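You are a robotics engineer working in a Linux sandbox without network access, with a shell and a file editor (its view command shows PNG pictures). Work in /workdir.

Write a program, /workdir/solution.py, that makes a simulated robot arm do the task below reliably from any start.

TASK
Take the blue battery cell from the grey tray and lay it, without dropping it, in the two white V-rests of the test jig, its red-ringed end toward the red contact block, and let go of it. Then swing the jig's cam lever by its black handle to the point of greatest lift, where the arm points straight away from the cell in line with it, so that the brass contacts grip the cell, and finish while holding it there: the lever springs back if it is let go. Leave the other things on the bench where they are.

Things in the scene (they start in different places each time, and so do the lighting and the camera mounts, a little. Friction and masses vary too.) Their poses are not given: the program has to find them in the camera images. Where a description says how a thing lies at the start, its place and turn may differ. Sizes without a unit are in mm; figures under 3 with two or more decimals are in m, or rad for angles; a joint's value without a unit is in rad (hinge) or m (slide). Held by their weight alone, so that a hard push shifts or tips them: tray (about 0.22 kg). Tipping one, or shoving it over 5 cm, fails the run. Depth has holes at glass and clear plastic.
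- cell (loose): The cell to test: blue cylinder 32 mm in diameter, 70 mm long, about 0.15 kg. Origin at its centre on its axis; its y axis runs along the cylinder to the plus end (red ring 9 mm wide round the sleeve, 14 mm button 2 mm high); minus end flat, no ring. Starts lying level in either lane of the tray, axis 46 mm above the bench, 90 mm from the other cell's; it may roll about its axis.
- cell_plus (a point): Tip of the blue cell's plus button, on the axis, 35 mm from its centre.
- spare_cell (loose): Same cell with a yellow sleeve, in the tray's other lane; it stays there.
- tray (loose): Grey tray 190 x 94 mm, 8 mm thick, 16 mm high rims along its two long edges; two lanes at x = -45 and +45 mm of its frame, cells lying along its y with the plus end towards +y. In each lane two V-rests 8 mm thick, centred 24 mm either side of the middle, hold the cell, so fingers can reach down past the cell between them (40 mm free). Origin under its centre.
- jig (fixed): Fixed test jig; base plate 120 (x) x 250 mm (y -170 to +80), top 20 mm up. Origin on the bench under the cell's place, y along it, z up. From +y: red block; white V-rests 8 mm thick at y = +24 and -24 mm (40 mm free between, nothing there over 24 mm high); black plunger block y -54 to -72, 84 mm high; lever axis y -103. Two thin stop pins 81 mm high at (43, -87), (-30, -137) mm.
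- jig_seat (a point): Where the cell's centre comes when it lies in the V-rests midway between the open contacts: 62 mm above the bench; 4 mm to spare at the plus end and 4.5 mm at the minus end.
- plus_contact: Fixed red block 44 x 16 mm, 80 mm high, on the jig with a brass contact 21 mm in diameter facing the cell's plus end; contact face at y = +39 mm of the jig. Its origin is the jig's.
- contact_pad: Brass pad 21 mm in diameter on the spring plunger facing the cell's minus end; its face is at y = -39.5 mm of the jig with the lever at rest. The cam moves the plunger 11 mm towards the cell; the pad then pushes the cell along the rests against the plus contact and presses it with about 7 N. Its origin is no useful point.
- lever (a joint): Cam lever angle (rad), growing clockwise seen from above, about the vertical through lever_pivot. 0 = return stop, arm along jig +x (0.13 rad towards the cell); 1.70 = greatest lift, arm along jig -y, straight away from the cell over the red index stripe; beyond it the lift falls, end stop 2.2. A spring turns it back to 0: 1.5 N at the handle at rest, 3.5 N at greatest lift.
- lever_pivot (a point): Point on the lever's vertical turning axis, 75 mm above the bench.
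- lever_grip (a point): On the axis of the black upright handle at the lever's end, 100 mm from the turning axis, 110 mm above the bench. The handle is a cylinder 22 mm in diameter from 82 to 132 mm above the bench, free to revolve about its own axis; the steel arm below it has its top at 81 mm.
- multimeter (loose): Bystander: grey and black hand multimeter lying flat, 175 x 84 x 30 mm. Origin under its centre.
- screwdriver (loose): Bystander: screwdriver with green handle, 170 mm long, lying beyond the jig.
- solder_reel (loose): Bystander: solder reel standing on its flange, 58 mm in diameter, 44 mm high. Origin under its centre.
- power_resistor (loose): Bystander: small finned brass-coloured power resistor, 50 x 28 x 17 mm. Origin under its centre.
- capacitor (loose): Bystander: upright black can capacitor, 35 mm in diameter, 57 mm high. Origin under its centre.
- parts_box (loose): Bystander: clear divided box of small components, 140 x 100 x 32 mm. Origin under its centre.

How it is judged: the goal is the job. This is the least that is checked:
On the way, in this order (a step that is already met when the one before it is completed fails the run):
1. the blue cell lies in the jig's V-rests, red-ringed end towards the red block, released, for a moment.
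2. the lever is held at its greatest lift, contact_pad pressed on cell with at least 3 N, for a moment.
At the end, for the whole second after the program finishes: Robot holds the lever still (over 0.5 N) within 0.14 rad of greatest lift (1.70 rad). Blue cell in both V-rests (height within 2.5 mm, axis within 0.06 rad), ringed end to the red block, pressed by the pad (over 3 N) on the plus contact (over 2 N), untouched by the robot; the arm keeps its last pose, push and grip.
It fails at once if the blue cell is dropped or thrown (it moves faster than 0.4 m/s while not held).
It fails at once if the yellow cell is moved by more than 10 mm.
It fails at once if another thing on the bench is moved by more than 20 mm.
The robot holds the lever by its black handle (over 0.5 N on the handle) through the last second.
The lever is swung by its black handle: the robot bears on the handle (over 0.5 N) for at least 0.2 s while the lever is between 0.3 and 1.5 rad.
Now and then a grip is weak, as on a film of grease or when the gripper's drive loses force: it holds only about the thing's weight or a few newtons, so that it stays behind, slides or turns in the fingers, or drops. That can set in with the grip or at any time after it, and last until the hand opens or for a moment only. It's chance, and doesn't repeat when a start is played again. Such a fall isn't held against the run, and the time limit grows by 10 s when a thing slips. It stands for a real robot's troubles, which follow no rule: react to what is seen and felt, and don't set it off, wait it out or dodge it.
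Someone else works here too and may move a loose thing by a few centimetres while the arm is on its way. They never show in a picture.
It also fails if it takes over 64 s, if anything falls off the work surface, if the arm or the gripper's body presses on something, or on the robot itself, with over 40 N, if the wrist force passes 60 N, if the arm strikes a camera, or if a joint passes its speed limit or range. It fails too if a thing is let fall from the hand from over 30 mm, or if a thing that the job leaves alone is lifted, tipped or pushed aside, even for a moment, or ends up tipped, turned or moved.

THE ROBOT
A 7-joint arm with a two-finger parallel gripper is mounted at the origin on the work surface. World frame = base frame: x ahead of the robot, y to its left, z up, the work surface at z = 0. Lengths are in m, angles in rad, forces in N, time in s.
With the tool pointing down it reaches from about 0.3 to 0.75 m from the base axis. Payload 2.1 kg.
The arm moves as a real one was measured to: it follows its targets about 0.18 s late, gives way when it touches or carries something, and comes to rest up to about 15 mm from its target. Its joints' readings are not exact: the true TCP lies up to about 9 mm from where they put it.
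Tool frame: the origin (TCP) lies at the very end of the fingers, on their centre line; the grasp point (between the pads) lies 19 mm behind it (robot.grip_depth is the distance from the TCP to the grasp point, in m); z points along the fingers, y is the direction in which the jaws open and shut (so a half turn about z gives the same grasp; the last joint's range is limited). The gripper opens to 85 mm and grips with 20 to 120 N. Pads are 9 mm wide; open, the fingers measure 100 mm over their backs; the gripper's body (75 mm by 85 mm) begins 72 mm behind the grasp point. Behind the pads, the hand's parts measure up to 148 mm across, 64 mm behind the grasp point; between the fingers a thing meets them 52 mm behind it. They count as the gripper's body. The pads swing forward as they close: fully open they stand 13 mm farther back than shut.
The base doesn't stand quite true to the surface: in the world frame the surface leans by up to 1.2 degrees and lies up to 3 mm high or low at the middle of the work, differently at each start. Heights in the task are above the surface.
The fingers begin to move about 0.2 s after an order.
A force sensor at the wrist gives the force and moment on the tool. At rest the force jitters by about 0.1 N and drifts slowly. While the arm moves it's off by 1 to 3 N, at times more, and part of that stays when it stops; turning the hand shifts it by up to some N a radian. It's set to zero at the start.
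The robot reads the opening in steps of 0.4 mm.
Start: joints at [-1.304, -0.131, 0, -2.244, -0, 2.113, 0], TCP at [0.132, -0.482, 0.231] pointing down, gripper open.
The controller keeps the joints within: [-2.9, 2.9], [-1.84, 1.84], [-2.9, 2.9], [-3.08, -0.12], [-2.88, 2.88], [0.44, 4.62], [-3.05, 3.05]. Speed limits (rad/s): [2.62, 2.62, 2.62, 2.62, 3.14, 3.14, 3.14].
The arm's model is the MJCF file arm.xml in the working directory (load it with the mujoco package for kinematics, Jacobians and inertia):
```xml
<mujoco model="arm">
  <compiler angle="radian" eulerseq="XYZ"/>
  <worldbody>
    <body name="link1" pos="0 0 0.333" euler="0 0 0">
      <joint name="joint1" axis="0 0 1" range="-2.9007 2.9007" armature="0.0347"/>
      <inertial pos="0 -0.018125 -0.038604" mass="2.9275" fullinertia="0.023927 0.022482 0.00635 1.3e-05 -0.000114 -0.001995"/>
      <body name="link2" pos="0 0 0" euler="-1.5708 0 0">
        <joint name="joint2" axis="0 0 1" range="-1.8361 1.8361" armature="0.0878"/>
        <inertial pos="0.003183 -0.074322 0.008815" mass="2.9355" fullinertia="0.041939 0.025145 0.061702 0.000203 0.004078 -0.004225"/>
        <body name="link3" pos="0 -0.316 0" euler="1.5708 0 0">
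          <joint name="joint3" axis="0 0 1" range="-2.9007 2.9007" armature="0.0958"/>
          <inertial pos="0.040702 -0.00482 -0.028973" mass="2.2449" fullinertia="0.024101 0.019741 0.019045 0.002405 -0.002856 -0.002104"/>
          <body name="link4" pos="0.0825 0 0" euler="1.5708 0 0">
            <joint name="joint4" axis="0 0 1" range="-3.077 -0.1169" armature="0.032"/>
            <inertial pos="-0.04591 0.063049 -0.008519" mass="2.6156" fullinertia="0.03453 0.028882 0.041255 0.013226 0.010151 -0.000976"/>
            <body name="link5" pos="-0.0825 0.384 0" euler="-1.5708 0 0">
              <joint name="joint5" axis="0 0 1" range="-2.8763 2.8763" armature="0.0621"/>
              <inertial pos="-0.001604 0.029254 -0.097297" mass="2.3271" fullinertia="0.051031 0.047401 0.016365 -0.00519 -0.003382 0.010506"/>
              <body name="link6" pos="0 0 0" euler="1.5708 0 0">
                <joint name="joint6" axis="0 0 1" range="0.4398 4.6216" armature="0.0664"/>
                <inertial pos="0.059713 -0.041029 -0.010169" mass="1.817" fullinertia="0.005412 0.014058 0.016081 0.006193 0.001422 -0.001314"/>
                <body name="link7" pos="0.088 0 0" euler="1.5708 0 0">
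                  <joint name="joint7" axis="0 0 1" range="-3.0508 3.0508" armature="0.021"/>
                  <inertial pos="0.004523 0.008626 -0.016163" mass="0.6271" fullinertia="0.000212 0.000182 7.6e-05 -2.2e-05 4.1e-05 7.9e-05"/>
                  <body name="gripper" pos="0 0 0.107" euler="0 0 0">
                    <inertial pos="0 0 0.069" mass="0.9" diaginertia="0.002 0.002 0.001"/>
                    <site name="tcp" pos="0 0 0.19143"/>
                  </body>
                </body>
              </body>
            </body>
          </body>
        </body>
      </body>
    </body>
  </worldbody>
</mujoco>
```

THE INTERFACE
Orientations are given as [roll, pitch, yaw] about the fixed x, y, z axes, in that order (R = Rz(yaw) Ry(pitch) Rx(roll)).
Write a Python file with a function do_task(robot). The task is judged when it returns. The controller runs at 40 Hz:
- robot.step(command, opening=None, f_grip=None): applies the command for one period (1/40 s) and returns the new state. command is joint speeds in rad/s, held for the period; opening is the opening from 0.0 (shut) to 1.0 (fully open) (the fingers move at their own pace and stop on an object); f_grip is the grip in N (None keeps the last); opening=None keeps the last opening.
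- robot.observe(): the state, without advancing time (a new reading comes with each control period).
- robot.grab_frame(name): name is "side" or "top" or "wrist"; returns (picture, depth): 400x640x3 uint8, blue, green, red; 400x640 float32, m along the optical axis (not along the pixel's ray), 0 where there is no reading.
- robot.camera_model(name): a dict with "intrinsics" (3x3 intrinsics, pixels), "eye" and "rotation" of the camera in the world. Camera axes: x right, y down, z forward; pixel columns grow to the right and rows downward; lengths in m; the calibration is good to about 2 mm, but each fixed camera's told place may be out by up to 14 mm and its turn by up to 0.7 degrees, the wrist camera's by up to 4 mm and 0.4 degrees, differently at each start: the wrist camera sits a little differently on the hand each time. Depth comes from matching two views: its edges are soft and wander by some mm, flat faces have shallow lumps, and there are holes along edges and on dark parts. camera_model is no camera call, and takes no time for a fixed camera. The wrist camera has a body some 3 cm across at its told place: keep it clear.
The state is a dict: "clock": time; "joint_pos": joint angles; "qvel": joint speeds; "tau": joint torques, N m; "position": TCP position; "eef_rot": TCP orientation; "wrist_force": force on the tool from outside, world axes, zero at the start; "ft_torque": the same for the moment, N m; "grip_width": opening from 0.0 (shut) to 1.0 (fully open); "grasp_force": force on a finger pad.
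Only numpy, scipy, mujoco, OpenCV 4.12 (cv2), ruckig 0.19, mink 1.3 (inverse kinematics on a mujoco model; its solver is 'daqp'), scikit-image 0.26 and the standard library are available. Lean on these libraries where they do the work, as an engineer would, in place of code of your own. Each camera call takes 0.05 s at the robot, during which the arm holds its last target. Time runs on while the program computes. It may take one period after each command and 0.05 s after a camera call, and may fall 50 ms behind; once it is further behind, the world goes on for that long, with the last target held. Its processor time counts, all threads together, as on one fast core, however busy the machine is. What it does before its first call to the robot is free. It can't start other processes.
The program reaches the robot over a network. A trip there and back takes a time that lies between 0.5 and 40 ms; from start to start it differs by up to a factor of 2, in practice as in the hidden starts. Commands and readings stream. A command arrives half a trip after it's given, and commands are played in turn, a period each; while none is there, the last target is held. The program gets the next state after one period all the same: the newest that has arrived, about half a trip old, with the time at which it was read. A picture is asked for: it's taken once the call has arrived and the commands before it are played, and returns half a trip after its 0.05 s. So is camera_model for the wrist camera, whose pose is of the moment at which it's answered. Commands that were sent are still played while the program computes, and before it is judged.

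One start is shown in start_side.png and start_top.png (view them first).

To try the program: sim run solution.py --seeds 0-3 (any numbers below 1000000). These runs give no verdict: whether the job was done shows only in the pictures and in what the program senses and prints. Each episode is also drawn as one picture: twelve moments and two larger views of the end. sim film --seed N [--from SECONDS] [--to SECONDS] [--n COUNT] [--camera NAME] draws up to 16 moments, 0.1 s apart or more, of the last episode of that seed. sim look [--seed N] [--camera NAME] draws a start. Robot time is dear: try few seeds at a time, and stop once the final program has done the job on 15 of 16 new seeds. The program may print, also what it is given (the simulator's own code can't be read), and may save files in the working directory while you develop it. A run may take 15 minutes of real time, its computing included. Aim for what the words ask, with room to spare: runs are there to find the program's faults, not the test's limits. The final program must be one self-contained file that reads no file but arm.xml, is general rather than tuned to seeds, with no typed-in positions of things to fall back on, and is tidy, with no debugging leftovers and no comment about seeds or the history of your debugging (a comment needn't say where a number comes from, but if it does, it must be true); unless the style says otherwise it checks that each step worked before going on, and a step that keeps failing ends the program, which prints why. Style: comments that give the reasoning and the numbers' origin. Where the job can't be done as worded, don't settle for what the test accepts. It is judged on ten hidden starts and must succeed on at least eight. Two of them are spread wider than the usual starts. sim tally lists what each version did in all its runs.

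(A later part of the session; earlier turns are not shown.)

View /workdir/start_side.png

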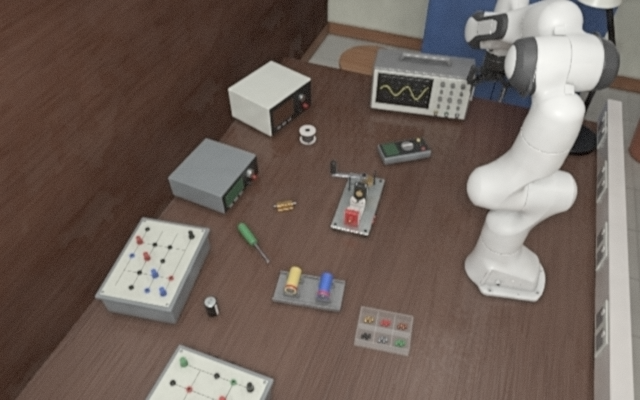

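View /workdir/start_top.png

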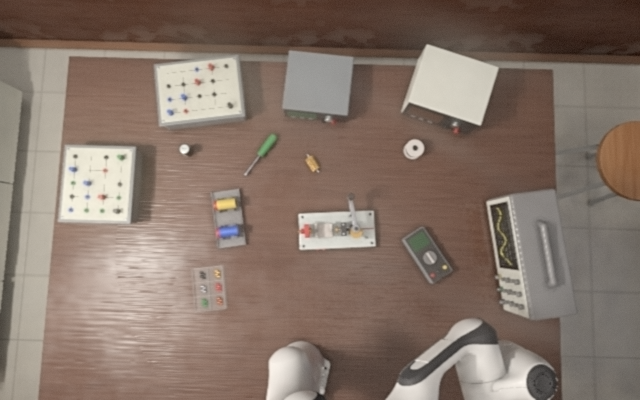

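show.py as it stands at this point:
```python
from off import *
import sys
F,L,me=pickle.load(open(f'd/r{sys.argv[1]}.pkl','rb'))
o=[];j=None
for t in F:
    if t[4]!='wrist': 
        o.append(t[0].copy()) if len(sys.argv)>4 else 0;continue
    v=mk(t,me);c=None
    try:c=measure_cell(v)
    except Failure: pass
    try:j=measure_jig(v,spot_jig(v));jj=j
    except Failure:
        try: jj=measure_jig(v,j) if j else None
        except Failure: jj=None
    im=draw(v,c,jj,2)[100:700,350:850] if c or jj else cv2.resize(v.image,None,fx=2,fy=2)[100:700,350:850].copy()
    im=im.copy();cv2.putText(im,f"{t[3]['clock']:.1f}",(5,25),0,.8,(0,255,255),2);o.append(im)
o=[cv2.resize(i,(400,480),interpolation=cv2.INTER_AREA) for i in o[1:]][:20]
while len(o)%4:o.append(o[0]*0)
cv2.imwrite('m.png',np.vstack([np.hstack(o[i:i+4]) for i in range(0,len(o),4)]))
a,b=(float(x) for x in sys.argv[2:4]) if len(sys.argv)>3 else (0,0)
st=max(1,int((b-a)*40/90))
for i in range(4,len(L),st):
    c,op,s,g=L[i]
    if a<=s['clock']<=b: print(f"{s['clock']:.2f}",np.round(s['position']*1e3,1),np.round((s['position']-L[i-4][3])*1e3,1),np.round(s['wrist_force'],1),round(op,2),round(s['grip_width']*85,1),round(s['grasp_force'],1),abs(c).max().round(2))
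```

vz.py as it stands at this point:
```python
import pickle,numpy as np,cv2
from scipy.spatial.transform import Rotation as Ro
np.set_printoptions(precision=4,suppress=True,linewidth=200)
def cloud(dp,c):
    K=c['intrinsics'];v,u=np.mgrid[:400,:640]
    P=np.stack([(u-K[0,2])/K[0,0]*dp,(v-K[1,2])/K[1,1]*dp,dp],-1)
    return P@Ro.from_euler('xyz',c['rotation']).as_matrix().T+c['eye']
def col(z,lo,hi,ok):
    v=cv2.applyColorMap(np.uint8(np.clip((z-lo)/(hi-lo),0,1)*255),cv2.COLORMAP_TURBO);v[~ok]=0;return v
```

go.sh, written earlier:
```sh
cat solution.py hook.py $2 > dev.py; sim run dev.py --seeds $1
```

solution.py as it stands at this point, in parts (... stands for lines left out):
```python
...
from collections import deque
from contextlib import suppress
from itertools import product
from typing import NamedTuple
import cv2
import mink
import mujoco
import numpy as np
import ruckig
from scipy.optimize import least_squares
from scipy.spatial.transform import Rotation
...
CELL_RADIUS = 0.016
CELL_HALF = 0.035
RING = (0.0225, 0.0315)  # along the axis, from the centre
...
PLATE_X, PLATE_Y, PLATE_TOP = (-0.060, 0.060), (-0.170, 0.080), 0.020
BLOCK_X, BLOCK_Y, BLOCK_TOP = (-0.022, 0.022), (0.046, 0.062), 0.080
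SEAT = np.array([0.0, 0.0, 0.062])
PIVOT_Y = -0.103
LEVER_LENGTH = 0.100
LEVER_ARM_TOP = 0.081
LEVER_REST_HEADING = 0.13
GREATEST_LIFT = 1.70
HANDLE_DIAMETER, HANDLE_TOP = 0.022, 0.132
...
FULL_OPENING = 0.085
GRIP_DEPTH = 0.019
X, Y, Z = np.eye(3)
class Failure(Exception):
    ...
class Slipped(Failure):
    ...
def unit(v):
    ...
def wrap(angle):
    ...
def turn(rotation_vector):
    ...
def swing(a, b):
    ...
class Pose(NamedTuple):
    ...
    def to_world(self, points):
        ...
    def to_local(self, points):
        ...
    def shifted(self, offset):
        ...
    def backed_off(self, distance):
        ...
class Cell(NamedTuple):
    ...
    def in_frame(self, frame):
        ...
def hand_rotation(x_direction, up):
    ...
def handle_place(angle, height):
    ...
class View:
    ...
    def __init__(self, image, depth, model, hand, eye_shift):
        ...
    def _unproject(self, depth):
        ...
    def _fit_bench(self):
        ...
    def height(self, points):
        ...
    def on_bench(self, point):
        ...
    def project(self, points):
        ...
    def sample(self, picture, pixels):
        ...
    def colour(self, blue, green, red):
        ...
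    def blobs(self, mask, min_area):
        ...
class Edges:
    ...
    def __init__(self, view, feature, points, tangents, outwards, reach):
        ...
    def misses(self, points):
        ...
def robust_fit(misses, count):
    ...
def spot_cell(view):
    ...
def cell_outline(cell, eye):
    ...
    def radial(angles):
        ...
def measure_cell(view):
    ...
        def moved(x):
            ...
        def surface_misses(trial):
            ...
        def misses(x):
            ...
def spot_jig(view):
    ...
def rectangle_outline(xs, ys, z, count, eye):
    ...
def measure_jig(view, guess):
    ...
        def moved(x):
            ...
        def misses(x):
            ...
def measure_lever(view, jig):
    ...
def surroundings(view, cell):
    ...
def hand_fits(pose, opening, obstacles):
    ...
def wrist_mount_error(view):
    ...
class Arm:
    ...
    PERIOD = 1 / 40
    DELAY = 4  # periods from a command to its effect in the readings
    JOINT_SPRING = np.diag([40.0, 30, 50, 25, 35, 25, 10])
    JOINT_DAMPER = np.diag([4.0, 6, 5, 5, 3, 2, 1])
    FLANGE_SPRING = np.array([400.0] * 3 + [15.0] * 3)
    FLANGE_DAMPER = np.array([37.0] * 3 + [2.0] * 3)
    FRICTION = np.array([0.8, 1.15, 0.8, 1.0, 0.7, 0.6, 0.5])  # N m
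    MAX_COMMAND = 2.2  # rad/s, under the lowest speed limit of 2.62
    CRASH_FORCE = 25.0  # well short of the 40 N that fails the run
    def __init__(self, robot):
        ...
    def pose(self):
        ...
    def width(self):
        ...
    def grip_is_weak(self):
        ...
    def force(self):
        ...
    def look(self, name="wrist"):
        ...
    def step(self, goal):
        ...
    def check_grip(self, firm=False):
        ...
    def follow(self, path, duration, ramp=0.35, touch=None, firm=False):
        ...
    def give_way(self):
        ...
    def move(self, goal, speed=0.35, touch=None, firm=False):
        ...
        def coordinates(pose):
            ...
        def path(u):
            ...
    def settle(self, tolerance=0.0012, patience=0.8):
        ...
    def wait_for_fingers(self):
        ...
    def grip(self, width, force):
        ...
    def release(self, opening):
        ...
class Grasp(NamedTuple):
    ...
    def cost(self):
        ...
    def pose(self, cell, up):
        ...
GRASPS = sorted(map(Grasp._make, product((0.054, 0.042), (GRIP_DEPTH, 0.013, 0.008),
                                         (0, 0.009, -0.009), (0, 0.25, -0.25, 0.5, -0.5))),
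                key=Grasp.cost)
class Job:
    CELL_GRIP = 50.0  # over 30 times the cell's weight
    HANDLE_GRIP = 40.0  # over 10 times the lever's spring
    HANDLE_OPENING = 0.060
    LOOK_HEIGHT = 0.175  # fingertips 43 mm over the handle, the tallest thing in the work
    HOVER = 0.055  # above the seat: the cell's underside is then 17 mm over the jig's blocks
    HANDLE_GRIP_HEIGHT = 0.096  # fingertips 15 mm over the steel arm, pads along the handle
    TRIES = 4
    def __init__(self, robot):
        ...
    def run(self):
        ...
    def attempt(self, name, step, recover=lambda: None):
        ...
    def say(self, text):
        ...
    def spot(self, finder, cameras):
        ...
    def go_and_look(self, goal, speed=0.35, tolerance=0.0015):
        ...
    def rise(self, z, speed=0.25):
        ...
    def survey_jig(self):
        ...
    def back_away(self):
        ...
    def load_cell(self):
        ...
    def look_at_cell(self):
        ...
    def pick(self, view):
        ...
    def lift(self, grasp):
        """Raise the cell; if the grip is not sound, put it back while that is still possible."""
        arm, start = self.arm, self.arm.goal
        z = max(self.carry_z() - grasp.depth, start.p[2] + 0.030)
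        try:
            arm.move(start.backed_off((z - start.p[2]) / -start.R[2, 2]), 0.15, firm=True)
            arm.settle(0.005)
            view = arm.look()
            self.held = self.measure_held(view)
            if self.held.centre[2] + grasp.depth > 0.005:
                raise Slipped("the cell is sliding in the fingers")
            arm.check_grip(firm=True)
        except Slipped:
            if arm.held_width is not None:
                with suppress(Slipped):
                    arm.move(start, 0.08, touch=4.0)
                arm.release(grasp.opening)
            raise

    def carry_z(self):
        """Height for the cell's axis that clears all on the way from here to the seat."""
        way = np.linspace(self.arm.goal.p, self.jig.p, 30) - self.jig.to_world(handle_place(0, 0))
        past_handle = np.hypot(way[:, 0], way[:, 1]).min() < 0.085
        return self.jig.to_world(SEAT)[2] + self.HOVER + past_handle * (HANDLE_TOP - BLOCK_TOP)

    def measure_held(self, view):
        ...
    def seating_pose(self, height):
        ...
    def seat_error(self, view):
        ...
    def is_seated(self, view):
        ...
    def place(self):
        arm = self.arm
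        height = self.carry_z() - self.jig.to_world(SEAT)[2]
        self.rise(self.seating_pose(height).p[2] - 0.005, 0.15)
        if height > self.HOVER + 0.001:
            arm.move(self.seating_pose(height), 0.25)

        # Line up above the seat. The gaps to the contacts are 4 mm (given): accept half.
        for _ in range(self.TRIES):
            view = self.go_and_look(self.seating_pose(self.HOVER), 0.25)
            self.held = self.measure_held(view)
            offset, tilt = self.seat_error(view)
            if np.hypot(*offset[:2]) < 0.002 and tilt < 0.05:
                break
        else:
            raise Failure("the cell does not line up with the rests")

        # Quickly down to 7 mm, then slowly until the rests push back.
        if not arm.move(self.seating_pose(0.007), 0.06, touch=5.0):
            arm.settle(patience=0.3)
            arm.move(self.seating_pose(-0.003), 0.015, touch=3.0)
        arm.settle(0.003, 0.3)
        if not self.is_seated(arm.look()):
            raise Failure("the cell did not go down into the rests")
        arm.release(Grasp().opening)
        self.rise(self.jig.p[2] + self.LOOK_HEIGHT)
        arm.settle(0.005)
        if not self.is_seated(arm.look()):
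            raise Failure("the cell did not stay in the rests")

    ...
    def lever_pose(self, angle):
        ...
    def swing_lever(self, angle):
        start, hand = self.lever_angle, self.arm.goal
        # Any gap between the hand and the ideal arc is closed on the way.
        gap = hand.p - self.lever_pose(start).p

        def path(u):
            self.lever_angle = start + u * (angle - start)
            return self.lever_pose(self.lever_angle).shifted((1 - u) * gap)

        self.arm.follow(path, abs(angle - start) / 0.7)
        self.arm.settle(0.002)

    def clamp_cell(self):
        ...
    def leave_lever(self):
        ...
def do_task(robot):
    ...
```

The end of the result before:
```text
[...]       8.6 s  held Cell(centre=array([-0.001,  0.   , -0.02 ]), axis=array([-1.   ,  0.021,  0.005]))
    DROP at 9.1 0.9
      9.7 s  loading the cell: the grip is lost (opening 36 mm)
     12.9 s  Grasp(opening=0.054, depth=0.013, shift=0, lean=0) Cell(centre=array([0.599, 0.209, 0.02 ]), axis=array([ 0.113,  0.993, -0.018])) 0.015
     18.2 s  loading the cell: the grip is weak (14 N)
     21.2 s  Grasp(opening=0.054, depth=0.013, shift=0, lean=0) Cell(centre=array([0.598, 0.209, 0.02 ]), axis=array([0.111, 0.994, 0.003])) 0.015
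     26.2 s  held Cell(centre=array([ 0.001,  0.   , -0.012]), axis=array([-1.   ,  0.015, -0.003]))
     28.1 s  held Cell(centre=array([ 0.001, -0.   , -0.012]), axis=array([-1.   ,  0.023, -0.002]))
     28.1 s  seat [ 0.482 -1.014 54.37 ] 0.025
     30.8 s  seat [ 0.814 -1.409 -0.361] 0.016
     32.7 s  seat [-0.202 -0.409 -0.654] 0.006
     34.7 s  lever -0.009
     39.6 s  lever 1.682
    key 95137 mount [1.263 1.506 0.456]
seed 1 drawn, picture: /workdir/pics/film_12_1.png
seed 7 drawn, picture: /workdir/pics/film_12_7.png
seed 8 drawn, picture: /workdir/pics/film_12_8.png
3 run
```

```bash
cd /workdir; python show.py 95137 15.5 19 | awk 'NR%3==0'; python - <<'E'
from vz import *
F,L,me=pickle.load(open('d/r40460.pkl','rb'))
for i in range(len(L)-70,len(L),3):
    c,op,s,g=L[i];print(f"{s['clock']:.2f}",np.round((s['position']-L[i-4][3])*1e3,1),np.round(s['position']*1e3,1),np.round(s['wrist_force'],1),s['grasp_force'])
E
```

View /workdir/pics/film_12_1.png

```text
15.62 [597.3 210.4   6.7] [ 0.3 -0.5  0.2] [-0.1  1.   0.2] 0.64 54.1 0.0 0.7
15.70 [597.2 210.4   6.7] [ 0.4 -0.5  0.2] [-0.1  0.6 -0.2] 0.64 54.1 0.0 0.07
15.78 [597.  210.7   6.7] [ 0.5 -0.4  0.2] [ 0.3  0.2 -0.5] 0.64 54.1 0.0 0.05
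15.85 [596.3 211.3   6.3] [ 0.3 -0.1 -0. ] [ 0.3 -0.1  0.1] 0.64 54.1 0.0 0.06
15.93 [595.6 211.8   6. ] [-0.1  0.2 -0.3] [ 0.   0.9 -0.2] 0.64 54.1 0.0 0.04
16.00 [595.6 211.9   5.9] [-0.2  0.2 -0.4] [ 0.3  0.8 -0.2] 0.64 54.1 0.0 0.02
16.07 [595.6 211.9   5.9] [-0.2  0.2 -0.3] [ 0.1  0.7 -0.1] 0.0 54.1 0.0 0.02
16.15 [595.6 211.9   5.9] [-0.2  0.2 -0.3] [-0.   0.8 -0.4] 0.0 54.1 0.0 0.02
16.23 [595.6 211.9   5.9] [-0.2  0.2 -0.3] [-0.2  0.7 -0.2] 0.0 54.1 0.0 0.02
16.30 [595.6 211.9   5.9] [-0.2  0.2 -0.4] [-0.4  0.5 -0.5] 0.0 45.5 0.0 0.02
16.38 [595.6 211.9   5.9] [-0.2  0.2 -0.4] [-0.2  0.6 -0.2] 0.0 34.4 0.0 0.0
16.45 [596.  212.    6.8] [0.2 0.4 0.6] [-0.3  0.8 -1. ] 0.0 28.9 50.8 0.2
16.52 [595.8 212.    6.7] [-0.   0.3  0.4] [-0.6  0.9 -1.7] 0.0 28.9 50.8 0.04
16.60 [595.4 211.8   6.4] [-0.4  0.2  0.1] [-0.1  0.9 -0.7] 0.0 28.9 50.9 0.48
16.68 [595.3 211.8   6.4] [-0.4  0.2 -0. ] [-0.1  0.8 -0.1] 0.0 28.9 51.0 0.5
16.75 [595.6 211.9   6.9] [-0.2  0.2 -1.1] [-0.2  0.8 -1.7] 0.0 30.7 14.5 0.26
16.82 [596.1 212.   10. ] [ 0.4  0.3 -3.2] [-0.2  0.4 -2.1] 0.0 31.1 10.5 0.13
16.90 [595.8 211.9  17. ] [ 0.3  0.2 -4.3] [-0.3  1.  -1.2] 0.0 28.1 56.0 0.13
16.98 [595.8 211.8  23.8] [ 0.3  0.  -3.3] [-0.5  0.9 -0.6] 0.0 28.1 56.0 0.15
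17.05 [595.5 211.7  27.8] [ 0.1 -0.1 -2.1] [ 0.1  1.2 -0.2] 0.0 28.1 56.0 0.14
17.12 [595.3 211.6  29.1] [-0.1 -0.2 -1.2] [-0.   1.5 -1.4] 0.0 28.1 56.0 0.42
17.20 [595.1 211.5  28.9] [-0.4 -0.3 -0.8] [-0.1  1.2 -1.2] 0.0 28.1 56.0 0.17
17.27 [594.6 211.4  27.4] [-0.9 -0.4  0.2] [-0.1  1.  -0.4] 0.0 28.1 56.0 0.13
17.35 [594.1 211.2  22.9] [-1.5 -0.5  0.8] [ 0.3  1.9 -1. ] 0.0 28.1 56.0 0.09
17.43 [593.8 211.2  16.6] [-1.8 -0.5  0.3] [ 0.7  0.6 -0.2] 0.0 28.1 56.0 0.08
17.50 [594.2 211.4  11.2] [-1.6 -0.3  0.3] [-7.3 -3.7 11.8] 0.0 28.1 57.1 0.01
17.57 [595.5 211.9  11.6] [-0.2  0.3  4.2] [-0.8  1.  -1.1] 0.0 28.1 56.1 0.13
17.65 [595.7 211.9  11.5] [-0.1  0.3  5.1] [-0.9  0.7  0.9] 0.0 28.1 56.3 0.05
17.73 [595.6 211.9  11.4] [-0.2  0.3  5.1] [-1.3  0.7  3.3] 0.64 28.1 56.5 0.02
17.80 [595.6 211.9  11.4] [-0.2  0.3  5.1] [-1.7  0.5  3.9] 0.64 28.1 56.5 0.02
17.88 [595.6 211.9  11.4] [-0.1  0.3  5.1] [-1.9  0.4  4.2] 0.64 28.1 56.6 0.02
17.95 [595.6 212.   11.3] [-0.1  0.3  5. ] [-0.4  0.5 -0.3] 0.64 29.6 29.7 0.02
18.02 [595.9 212.1   9.4] [0.1 0.5 3.1] [-0.5  1.   0.6] 0.64 40.4 0.0 0.11
18.10 [596.1 212.2   6.6] [0.3 0.6 0.3] [-0.4  0.8  0.6] 0.64 51.5 0.0 0.18
18.18 [595.8 212.1   4. ] [ 0.   0.5 -2.3] [-0.1  1.   0.4] 0.64 54.1 0.0 0.3
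18.25 [595.8 212.1   2.8] [-0.   0.4 -3.5] [ 0.1  0.6 -0.7] 0.64 54.1 0.0 0.1
18.32 [596.3 212.3   3.2] [ 0.5  0.7 -3. ] [ 0.1  0.7 -0.4] 0.64 54.1 0.0 0.09
18.40 [597.1 212.6   4.1] [ 1.3  0.9 -2.2] [ 0.5  0.8 -0.1] 0.64 54.1 0.0 0.1
18.48 [597.2 212.6   5. ] [ 1.4  1.  -1.3] [-0.3  0.3 -0.1] 0.64 54.1 0.0 0.01
18.55 [597.  212.5   5.6] [ 1.2  0.9 -0.6] [0.  0.5 0.4] 0.64 54.1 0.0 0.01
18.62 [596.6 212.4   6. ] [ 0.8  0.7 -0.3] [ 0.1  0.6 -0. ] 0.64 54.1 0.0 0.03
18.70 [596.4 212.3   6.1] [ 0.6  0.6 -0.2] [ 0.   0.7 -0.2] 0.64 54.1 0.0 0.04
18.77 [596.3 212.2   6. ] [ 0.5  0.6 -0.3] [-0.2  0.7 -0. ] 0.64 54.1 0.0 0.03
18.85 [596.3 212.2   6. ] [ 0.5  0.6 -0.2] [-0.3  0.8 -0.1] 0.64 54.1 0.0 0.01
18.93 [596.3 212.2   6. ] [ 0.5  0.6 -0.2] [-0.3  1.  -0.2] 0.64 54.1 0.0 0.35
19.00 [596.3 212.2   6. ] [ 0.5  0.6 -0.3] [-0.3  0.8 -0. ] 0.64 54.1 0.0 0.47
29.46 [3.4 1.1 0.4] [ 509.7 -168.1   98.3] [4.  4.9 2.4] 44.212540599983186
29.53 [3.5 0.9 0.5] [ 504.5 -168.9   98.2] [5.1 2.5 0. ] 44.217166719026864
29.61 [3.6 0.7 0.5] [ 499.4 -169.4   98.1] [3.7 3.  1.2] 44.2437667446211
29.68 [3.7 0.4 0.6] [ 494.3 -169.7   98. ] [3.3 2.6 0.1] 44.2698808782734
29.76 [3.7 0.2 0.6] [ 489.6 -169.7   98. ] [4.1 2.1 0.6] 44.25716870231554
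29.83 [3.6 0.1 0.7] [ 486.1 -169.6   97.9] [ 3.5  2.6 -0.1] 44.26696190144867
29.91 [3.2 0.1 0.7] [ 484.4 -169.4   97.9] [ 4.3  1.5 -1. ] 44.286685078404844
29.98 [3.1 0.1 0.7] [ 484.  -169.4   97.9] [ 4.4  1.6 -0.1] 44.21240366762504
30.06 [3.  0.1 0.7] [ 484.  -169.3   97.9] [ 4.7  1.5 -0.2] 44.20030751964077
30.13 [2.9 0.2 0.7] [ 483.8 -169.3   97.9] [ 4.2  1.2 -0.7] 44.18158110463992
30.21 [2.5 0.2 0.7] [ 483.4 -169.3   97.9] [ 4.5  1.  -0.3] 44.15960040176287
30.28 [2.1 0.2 0.7] [ 483.  -169.2   97.9] [ 4.3  0.9 -0.3] 44.131795428693295
30.36 [1.7 0.3 0.7] [ 482.6 -169.2   97.9] [ 4.2  0.3 -0.8] 44.114235781598836
30.55 [1.6 0.3 0.7] [ 482.5 -169.2   97.9] [ 4.2  0.6 -0.4] 44.13158489624038
30.62 [1.6 0.3 0.7] [ 482.5 -169.2   97.9] [ 4.1  0.7 -0.4] 44.127511403057724
30.70 [1.6 0.3 0.7] [ 482.5 -169.1   97.9] [ 4.2  0.7 -0.3] 44.12935050437227
30.77 [1.4 0.7 0.5] [ 482.3 -168.7   97.8] [ 2.7 -5.4  3. ] 44.48625427437946
30.85 [1.2 0.1 0.6] [ 481.6 -169.2   97.8] [4.8 0.3 1.8] 44.26550331059843
30.93 [ 1.2 -0.   0.7] [ 479.8 -168.8   97.9] [ 5.1 -1.8 -1.6] 43.87865719967522
31.00 [ 0.9 -0.4  0.7] [ 477.3 -168.4   97.9] [ 3.7 -1.7 -2.8] 43.66957616759464
31.07 [ 0.7 -0.6  0.7] [ 475.8 -168.2   97.9] [ 4.3 -1.5 -2.5] 43.61562392965425
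31.15 [ 0.8 -0.7  0.7] [ 475.8 -168.2   97.9] [ 4.4 -1.4 -1.8] 43.66218582086731
31.34 [ 0.8 -0.7  0.7] [ 475.8 -168.2   97.9] [ 4.4 -1.3 -1.9] 43.652978176251054
31.42 [ 0.8 -0.7  0.7] [ 475.8 -168.2   97.9] [ 4.3 -1.3 -1.9] 43.649031246313825
```

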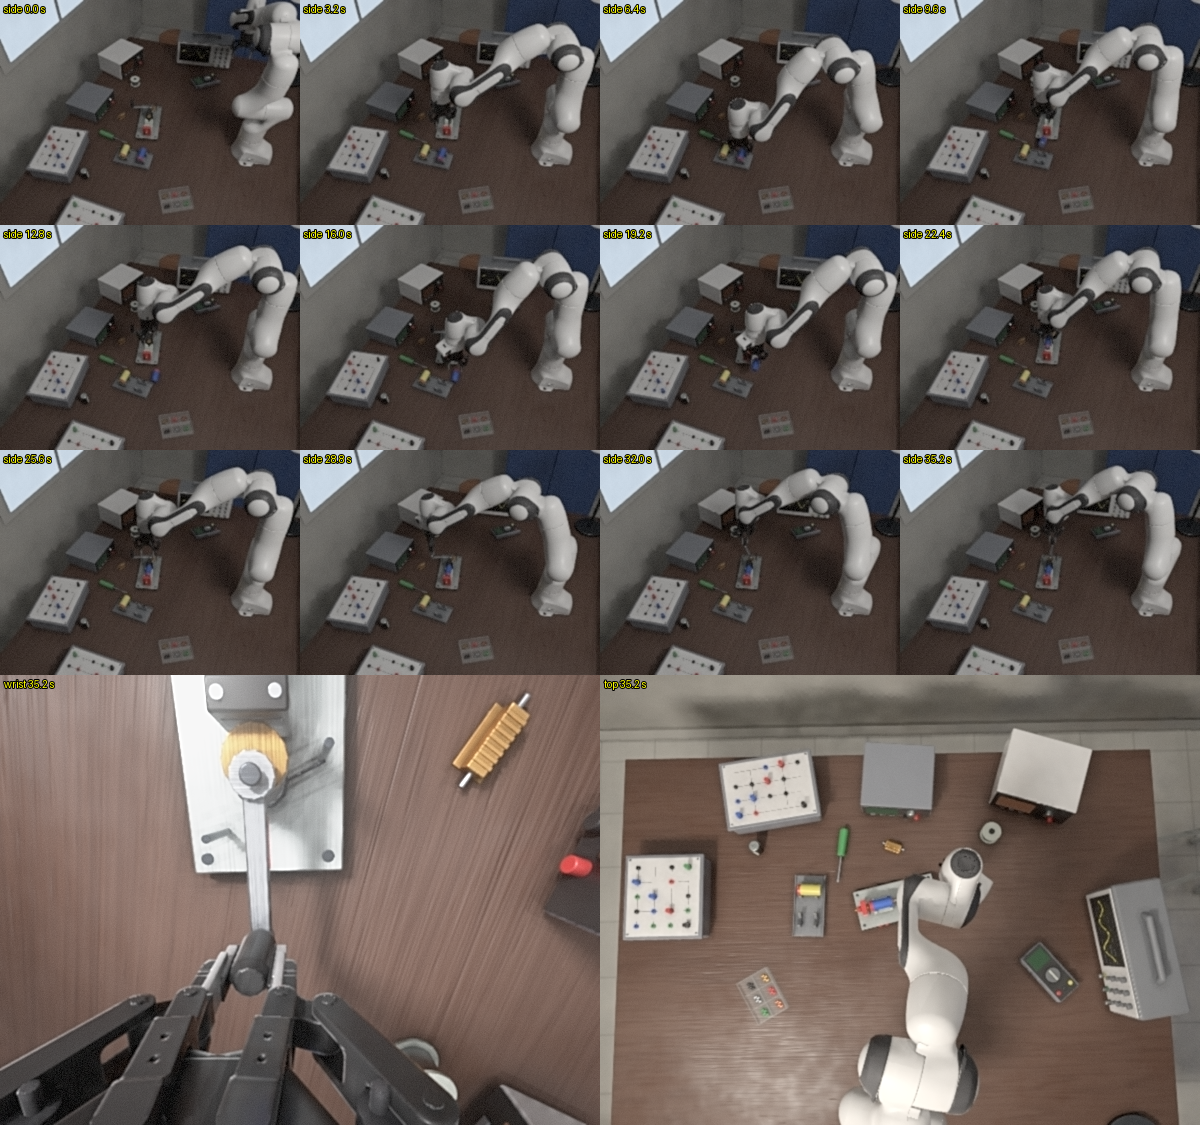

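```bash
cd /workdir; python - <<'E'
s=open('solution.py').read()
def rep(a,b):
    global s
    assert s.count(a)==1,(s.count(a),a); s=s.replace(a,b)
rep('''                    arm.move(start, 0.08, touch=4.0)
''','''                    self.set_down(start, 0.018)  # it may hang that much lower by now
''')
rep('''        # Quickly down to 7 mm, then slowly until the rests push back.
        if not arm.move(self.seating_pose(0.007), 0.06, touch=5.0):
            arm.settle(patience=0.3)
            arm.move(self.seating_pose(-0.003), 0.015, touch=3.0)
        arm.settle(0.003, 0.3)
''','''        self.set_down(self.seating_pose(-0.003), 0.010)
        arm.settle(0.003, 0.3)
''')
rep('''    def carry_z(self):''','''    def set_down(self, goal, slow_zone):
        """Lower the cell towards a hand pose, the last part slowly, until it is borne."""
        arm = self.arm
        if np.linalg.norm(arm.goal.p - goal.p) > slow_zone:
            if arm.move(goal.shifted(slow_zone * Z), 0.06, touch=5.0):
                return
            arm.settle(patience=0.3)
        # 3 N is twice the cell's weight, and above the sensor's error at this speed.
        if not arm.move(goal, 0.015, touch=3.0):
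            arm.give_way()

    def carry_z(self):''')
rep('''        gap = hand.p - self.lever_pose(start).p
''','''        ideal = self.lever_pose(start)
        gap, twist = hand.p - ideal.p, Rotation.from_matrix(hand.R @ ideal.R.T).as_rotvec()
''')
rep('''            return self.lever_pose(self.lever_angle).shifted((1 - u) * gap)
''','''            p, R = self.lever_pose(self.lever_angle)
            return Pose(p + (1 - u) * gap, turn((1 - u) * twist) @ R)
''')
rep("        self.arm.settle(0.002)\n","        self.arm.settle()\n")
open('solution.py','w').write(s)
E
sed -i 's/^FR=.*/FR=[.55,.42,.3,.18,.03]/' f1.py; bash go.sh 9-13 f1.py | grep -v held
```

```text
seed 9: ran (24.22 s, 0.17 s of it while the program computed)
  peaks (forces smoothed over 0.04 s; joint_speed as a share of its limit): {'wrist_N': 7.1, 'joint_speed': 0.49}
  printed:
      3.8 s  Grasp(opening=0.054, depth=0.019, shift=0, lean=0) Cell(centre=array([0.651, 0.247, 0.045]), axis=array([-0.532,  0.847,  0.007])) 0.046
    DROP at 9.65 0.18
     10.2 s  loading the cell: the grip is lost (opening 35 mm)
     13.3 s  seat [-0.48  -2.376 -0.378] 0.006
     15.2 s  lever -0.004
     20.9 s  lever 1.663
     21.6 s  lever 1.726
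     22.8 s  lever 1.703
    key 29748 mount [ 0.374 -1.208 -0.042]
seed 10: ran (54.19 s, 0.67 s of it while the program computed)
  peaks (forces smoothed over 0.04 s; joint_speed as a share of its limit): {'wrist_N': 5.96, 'joint_speed': 0.51}
  printed:
      4.2 s  Grasp(opening=0.054, depth=0.019, shift=0, lean=0) Cell(centre=array([0.488, 0.282, 0.053]), axis=array([-0.334,  0.942,  0.009])) 0.046
     11.8 s  loading the cell: the grip is weak (17 N)
     14.8 s  Grasp(opening=0.054, depth=0.019, shift=0, lean=0) Cell(centre=array([0.488, 0.281, 0.053]), axis=array([-0.334,  0.942,  0.009])) 0.046
    DROP at 20.8667 0.55
     21.4 s  loading the cell: the grip is lost (opening 35 mm)
     25.2 s  Grasp(opening=0.054, depth=0.008, shift=0, lean=0) Cell(centre=array([0.695, 0.011, 0.019]), axis=array([-0.125,  0.992, -0.009])) 0.016
     30.9 s  loading the cell: the grip is weak (13 N)
     33.9 s  Grasp(opening=0.054, depth=0.008, shift=0, lean=0) Cell(centre=array([0.695, 0.012, 0.019]), axis=array([-0.126,  0.992,  0.004])) 0.016
     40.4 s  seat [ 0.038 -0.756 53.637] 0.012
     43.0 s  seat [ 0.322 -1.097  0.129] 0.011
     45.0 s  seat [-0.334 -0.102 -0.217] 0.008
     47.0 s  lever 0.001
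     52.7 s  lever 1.678
    key 52400 mount [2.705 2.78  2.648]
seed 11: ran (35.52 s, 0.4 s of it while the program computed)
  peaks (forces smoothed over 0.04 s; joint_speed as a share of its limit): {'wrist_N': 5.95, 'joint_speed': 0.5}
  printed:
      4.2 s  Grasp(opening=0.054, depth=0.019, shift=0, lean=0) Cell(centre=array([0.568, 0.398, 0.045]), axis=array([0.501, 0.866, 0.004])) 0.046
    DROP at 9.7583 0.55
     10.3 s  loading the cell: the grip is lost (opening 36 mm)
     13.4 s  Grasp(opening=0.054, depth=0.013, shift=0, lean=0) Cell(centre=array([0.56 , 0.129, 0.016]), axis=array([0.328, 0.945, 0.004])) 0.016
     19.9 s  seat [ 0.655 -1.555 53.651] 0.018
     22.4 s  seat [ 0.748 -0.157  0.436] 0.020
     24.2 s  seat [-0.176  0.569  0.103] 0.009
     26.3 s  lever -0.002
     31.9 s  lever 1.665
     33.3 s  lever 1.732
     34.1 s  lever 1.699
    key 81790 mount [ 3.694 -0.593  3.274]
seed 12: ran (22.46 s, 0.89 s of it while the program computed)
  peaks (forces smoothed over 0.04 s; joint_speed as a share of its limit): {'wrist_N': 3.12, 'joint_speed': 0.49}
  printed:
      4.3 s  Grasp(opening=0.054, depth=0.019, shift=0, lean=0) Cell(centre=array([0.587, 0.318, 0.048]), axis=array([0.308, 0.951, 0.003])) 0.045
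    DROP at 10.0 0.42
     10.6 s  loading the cell: the grip is lost (opening 35 mm)
     16.6 s  seat [ 27.301  -4.44  -26.818] 1.627
     16.6 s  loading the cell: there is no room for the fingers beside the cell
     18.4 s  seat [ 27.233  -4.315 -26.65 ] 1.638
     18.4 s  loading the cell: there is no room for the fingers beside the cell
     20.2 s  seat [ 27.345  -4.44  -26.809] 1.635
     20.2 s  loading the cell: there is no room for the fingers beside the cell
     21.1 s  gave up: loading the cell failed 4 times
    key 30946 mount [-1.473  0.568 -2.433]
seed 13: ran (38.45 s, 0.64 s of it while the program computed)
  peaks (forces smoothed over 0.04 s; joint_speed as a share of its limit): {'wrist_N': 9.38, 'joint_speed': 0.5}
  printed:
      4.3 s  Grasp(opening=0.054, depth=0.019, shift=0, lean=0) Cell(centre=array([0.37 , 0.367, 0.053]), axis=array([0.169, 0.986, 0.011])) 0.046
    DROP at 10.9917 0.3
     11.5 s  loading the cell: the grip is lost (opening 35 mm)
     16.7 s  loading the cell: the blue cell is not in view
     20.9 s  seat [  0.346 -11.272  -3.952] 2.167
     20.9 s  Grasp(opening=0.054, depth=0.008, shift=0, lean=0) Cell(centre=array([0.616, 0.005, 0.061]), axis=array([-0.111, -0.547,  0.829])) 0.058
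     31.2 s  seat [-0.441 -4.311 54.564] 0.020
     31.9 s  seat [ 0.246 -0.614 54.774] 0.024
     34.4 s  seat [  0.447 -15.777  -0.16 ] 0.016
     34.4 s  loading the cell: the cell did not go down into the rests
     36.2 s  seat [-1.1    1.786 54.431] 0.025
     37.0 s  loading the cell: too little of the jig's outline is in view
     37.1 s  gave up: loading the cell failed 4 times
    key 90292 mount [ 0.231 -1.53  -1.172]
seed 9 drawn, picture: /workdir/pics/film_17_9.png
seed 10 drawn, picture: /workdir/pics/film_17_10.png
seed 11 drawn, picture: /workdir/pics/film_17_11.png
seed 12 drawn, picture: /workdir/pics/film_17_12.png
seed 13 drawn, picture: /workdir/pics/film_17_13.png
5 run
```

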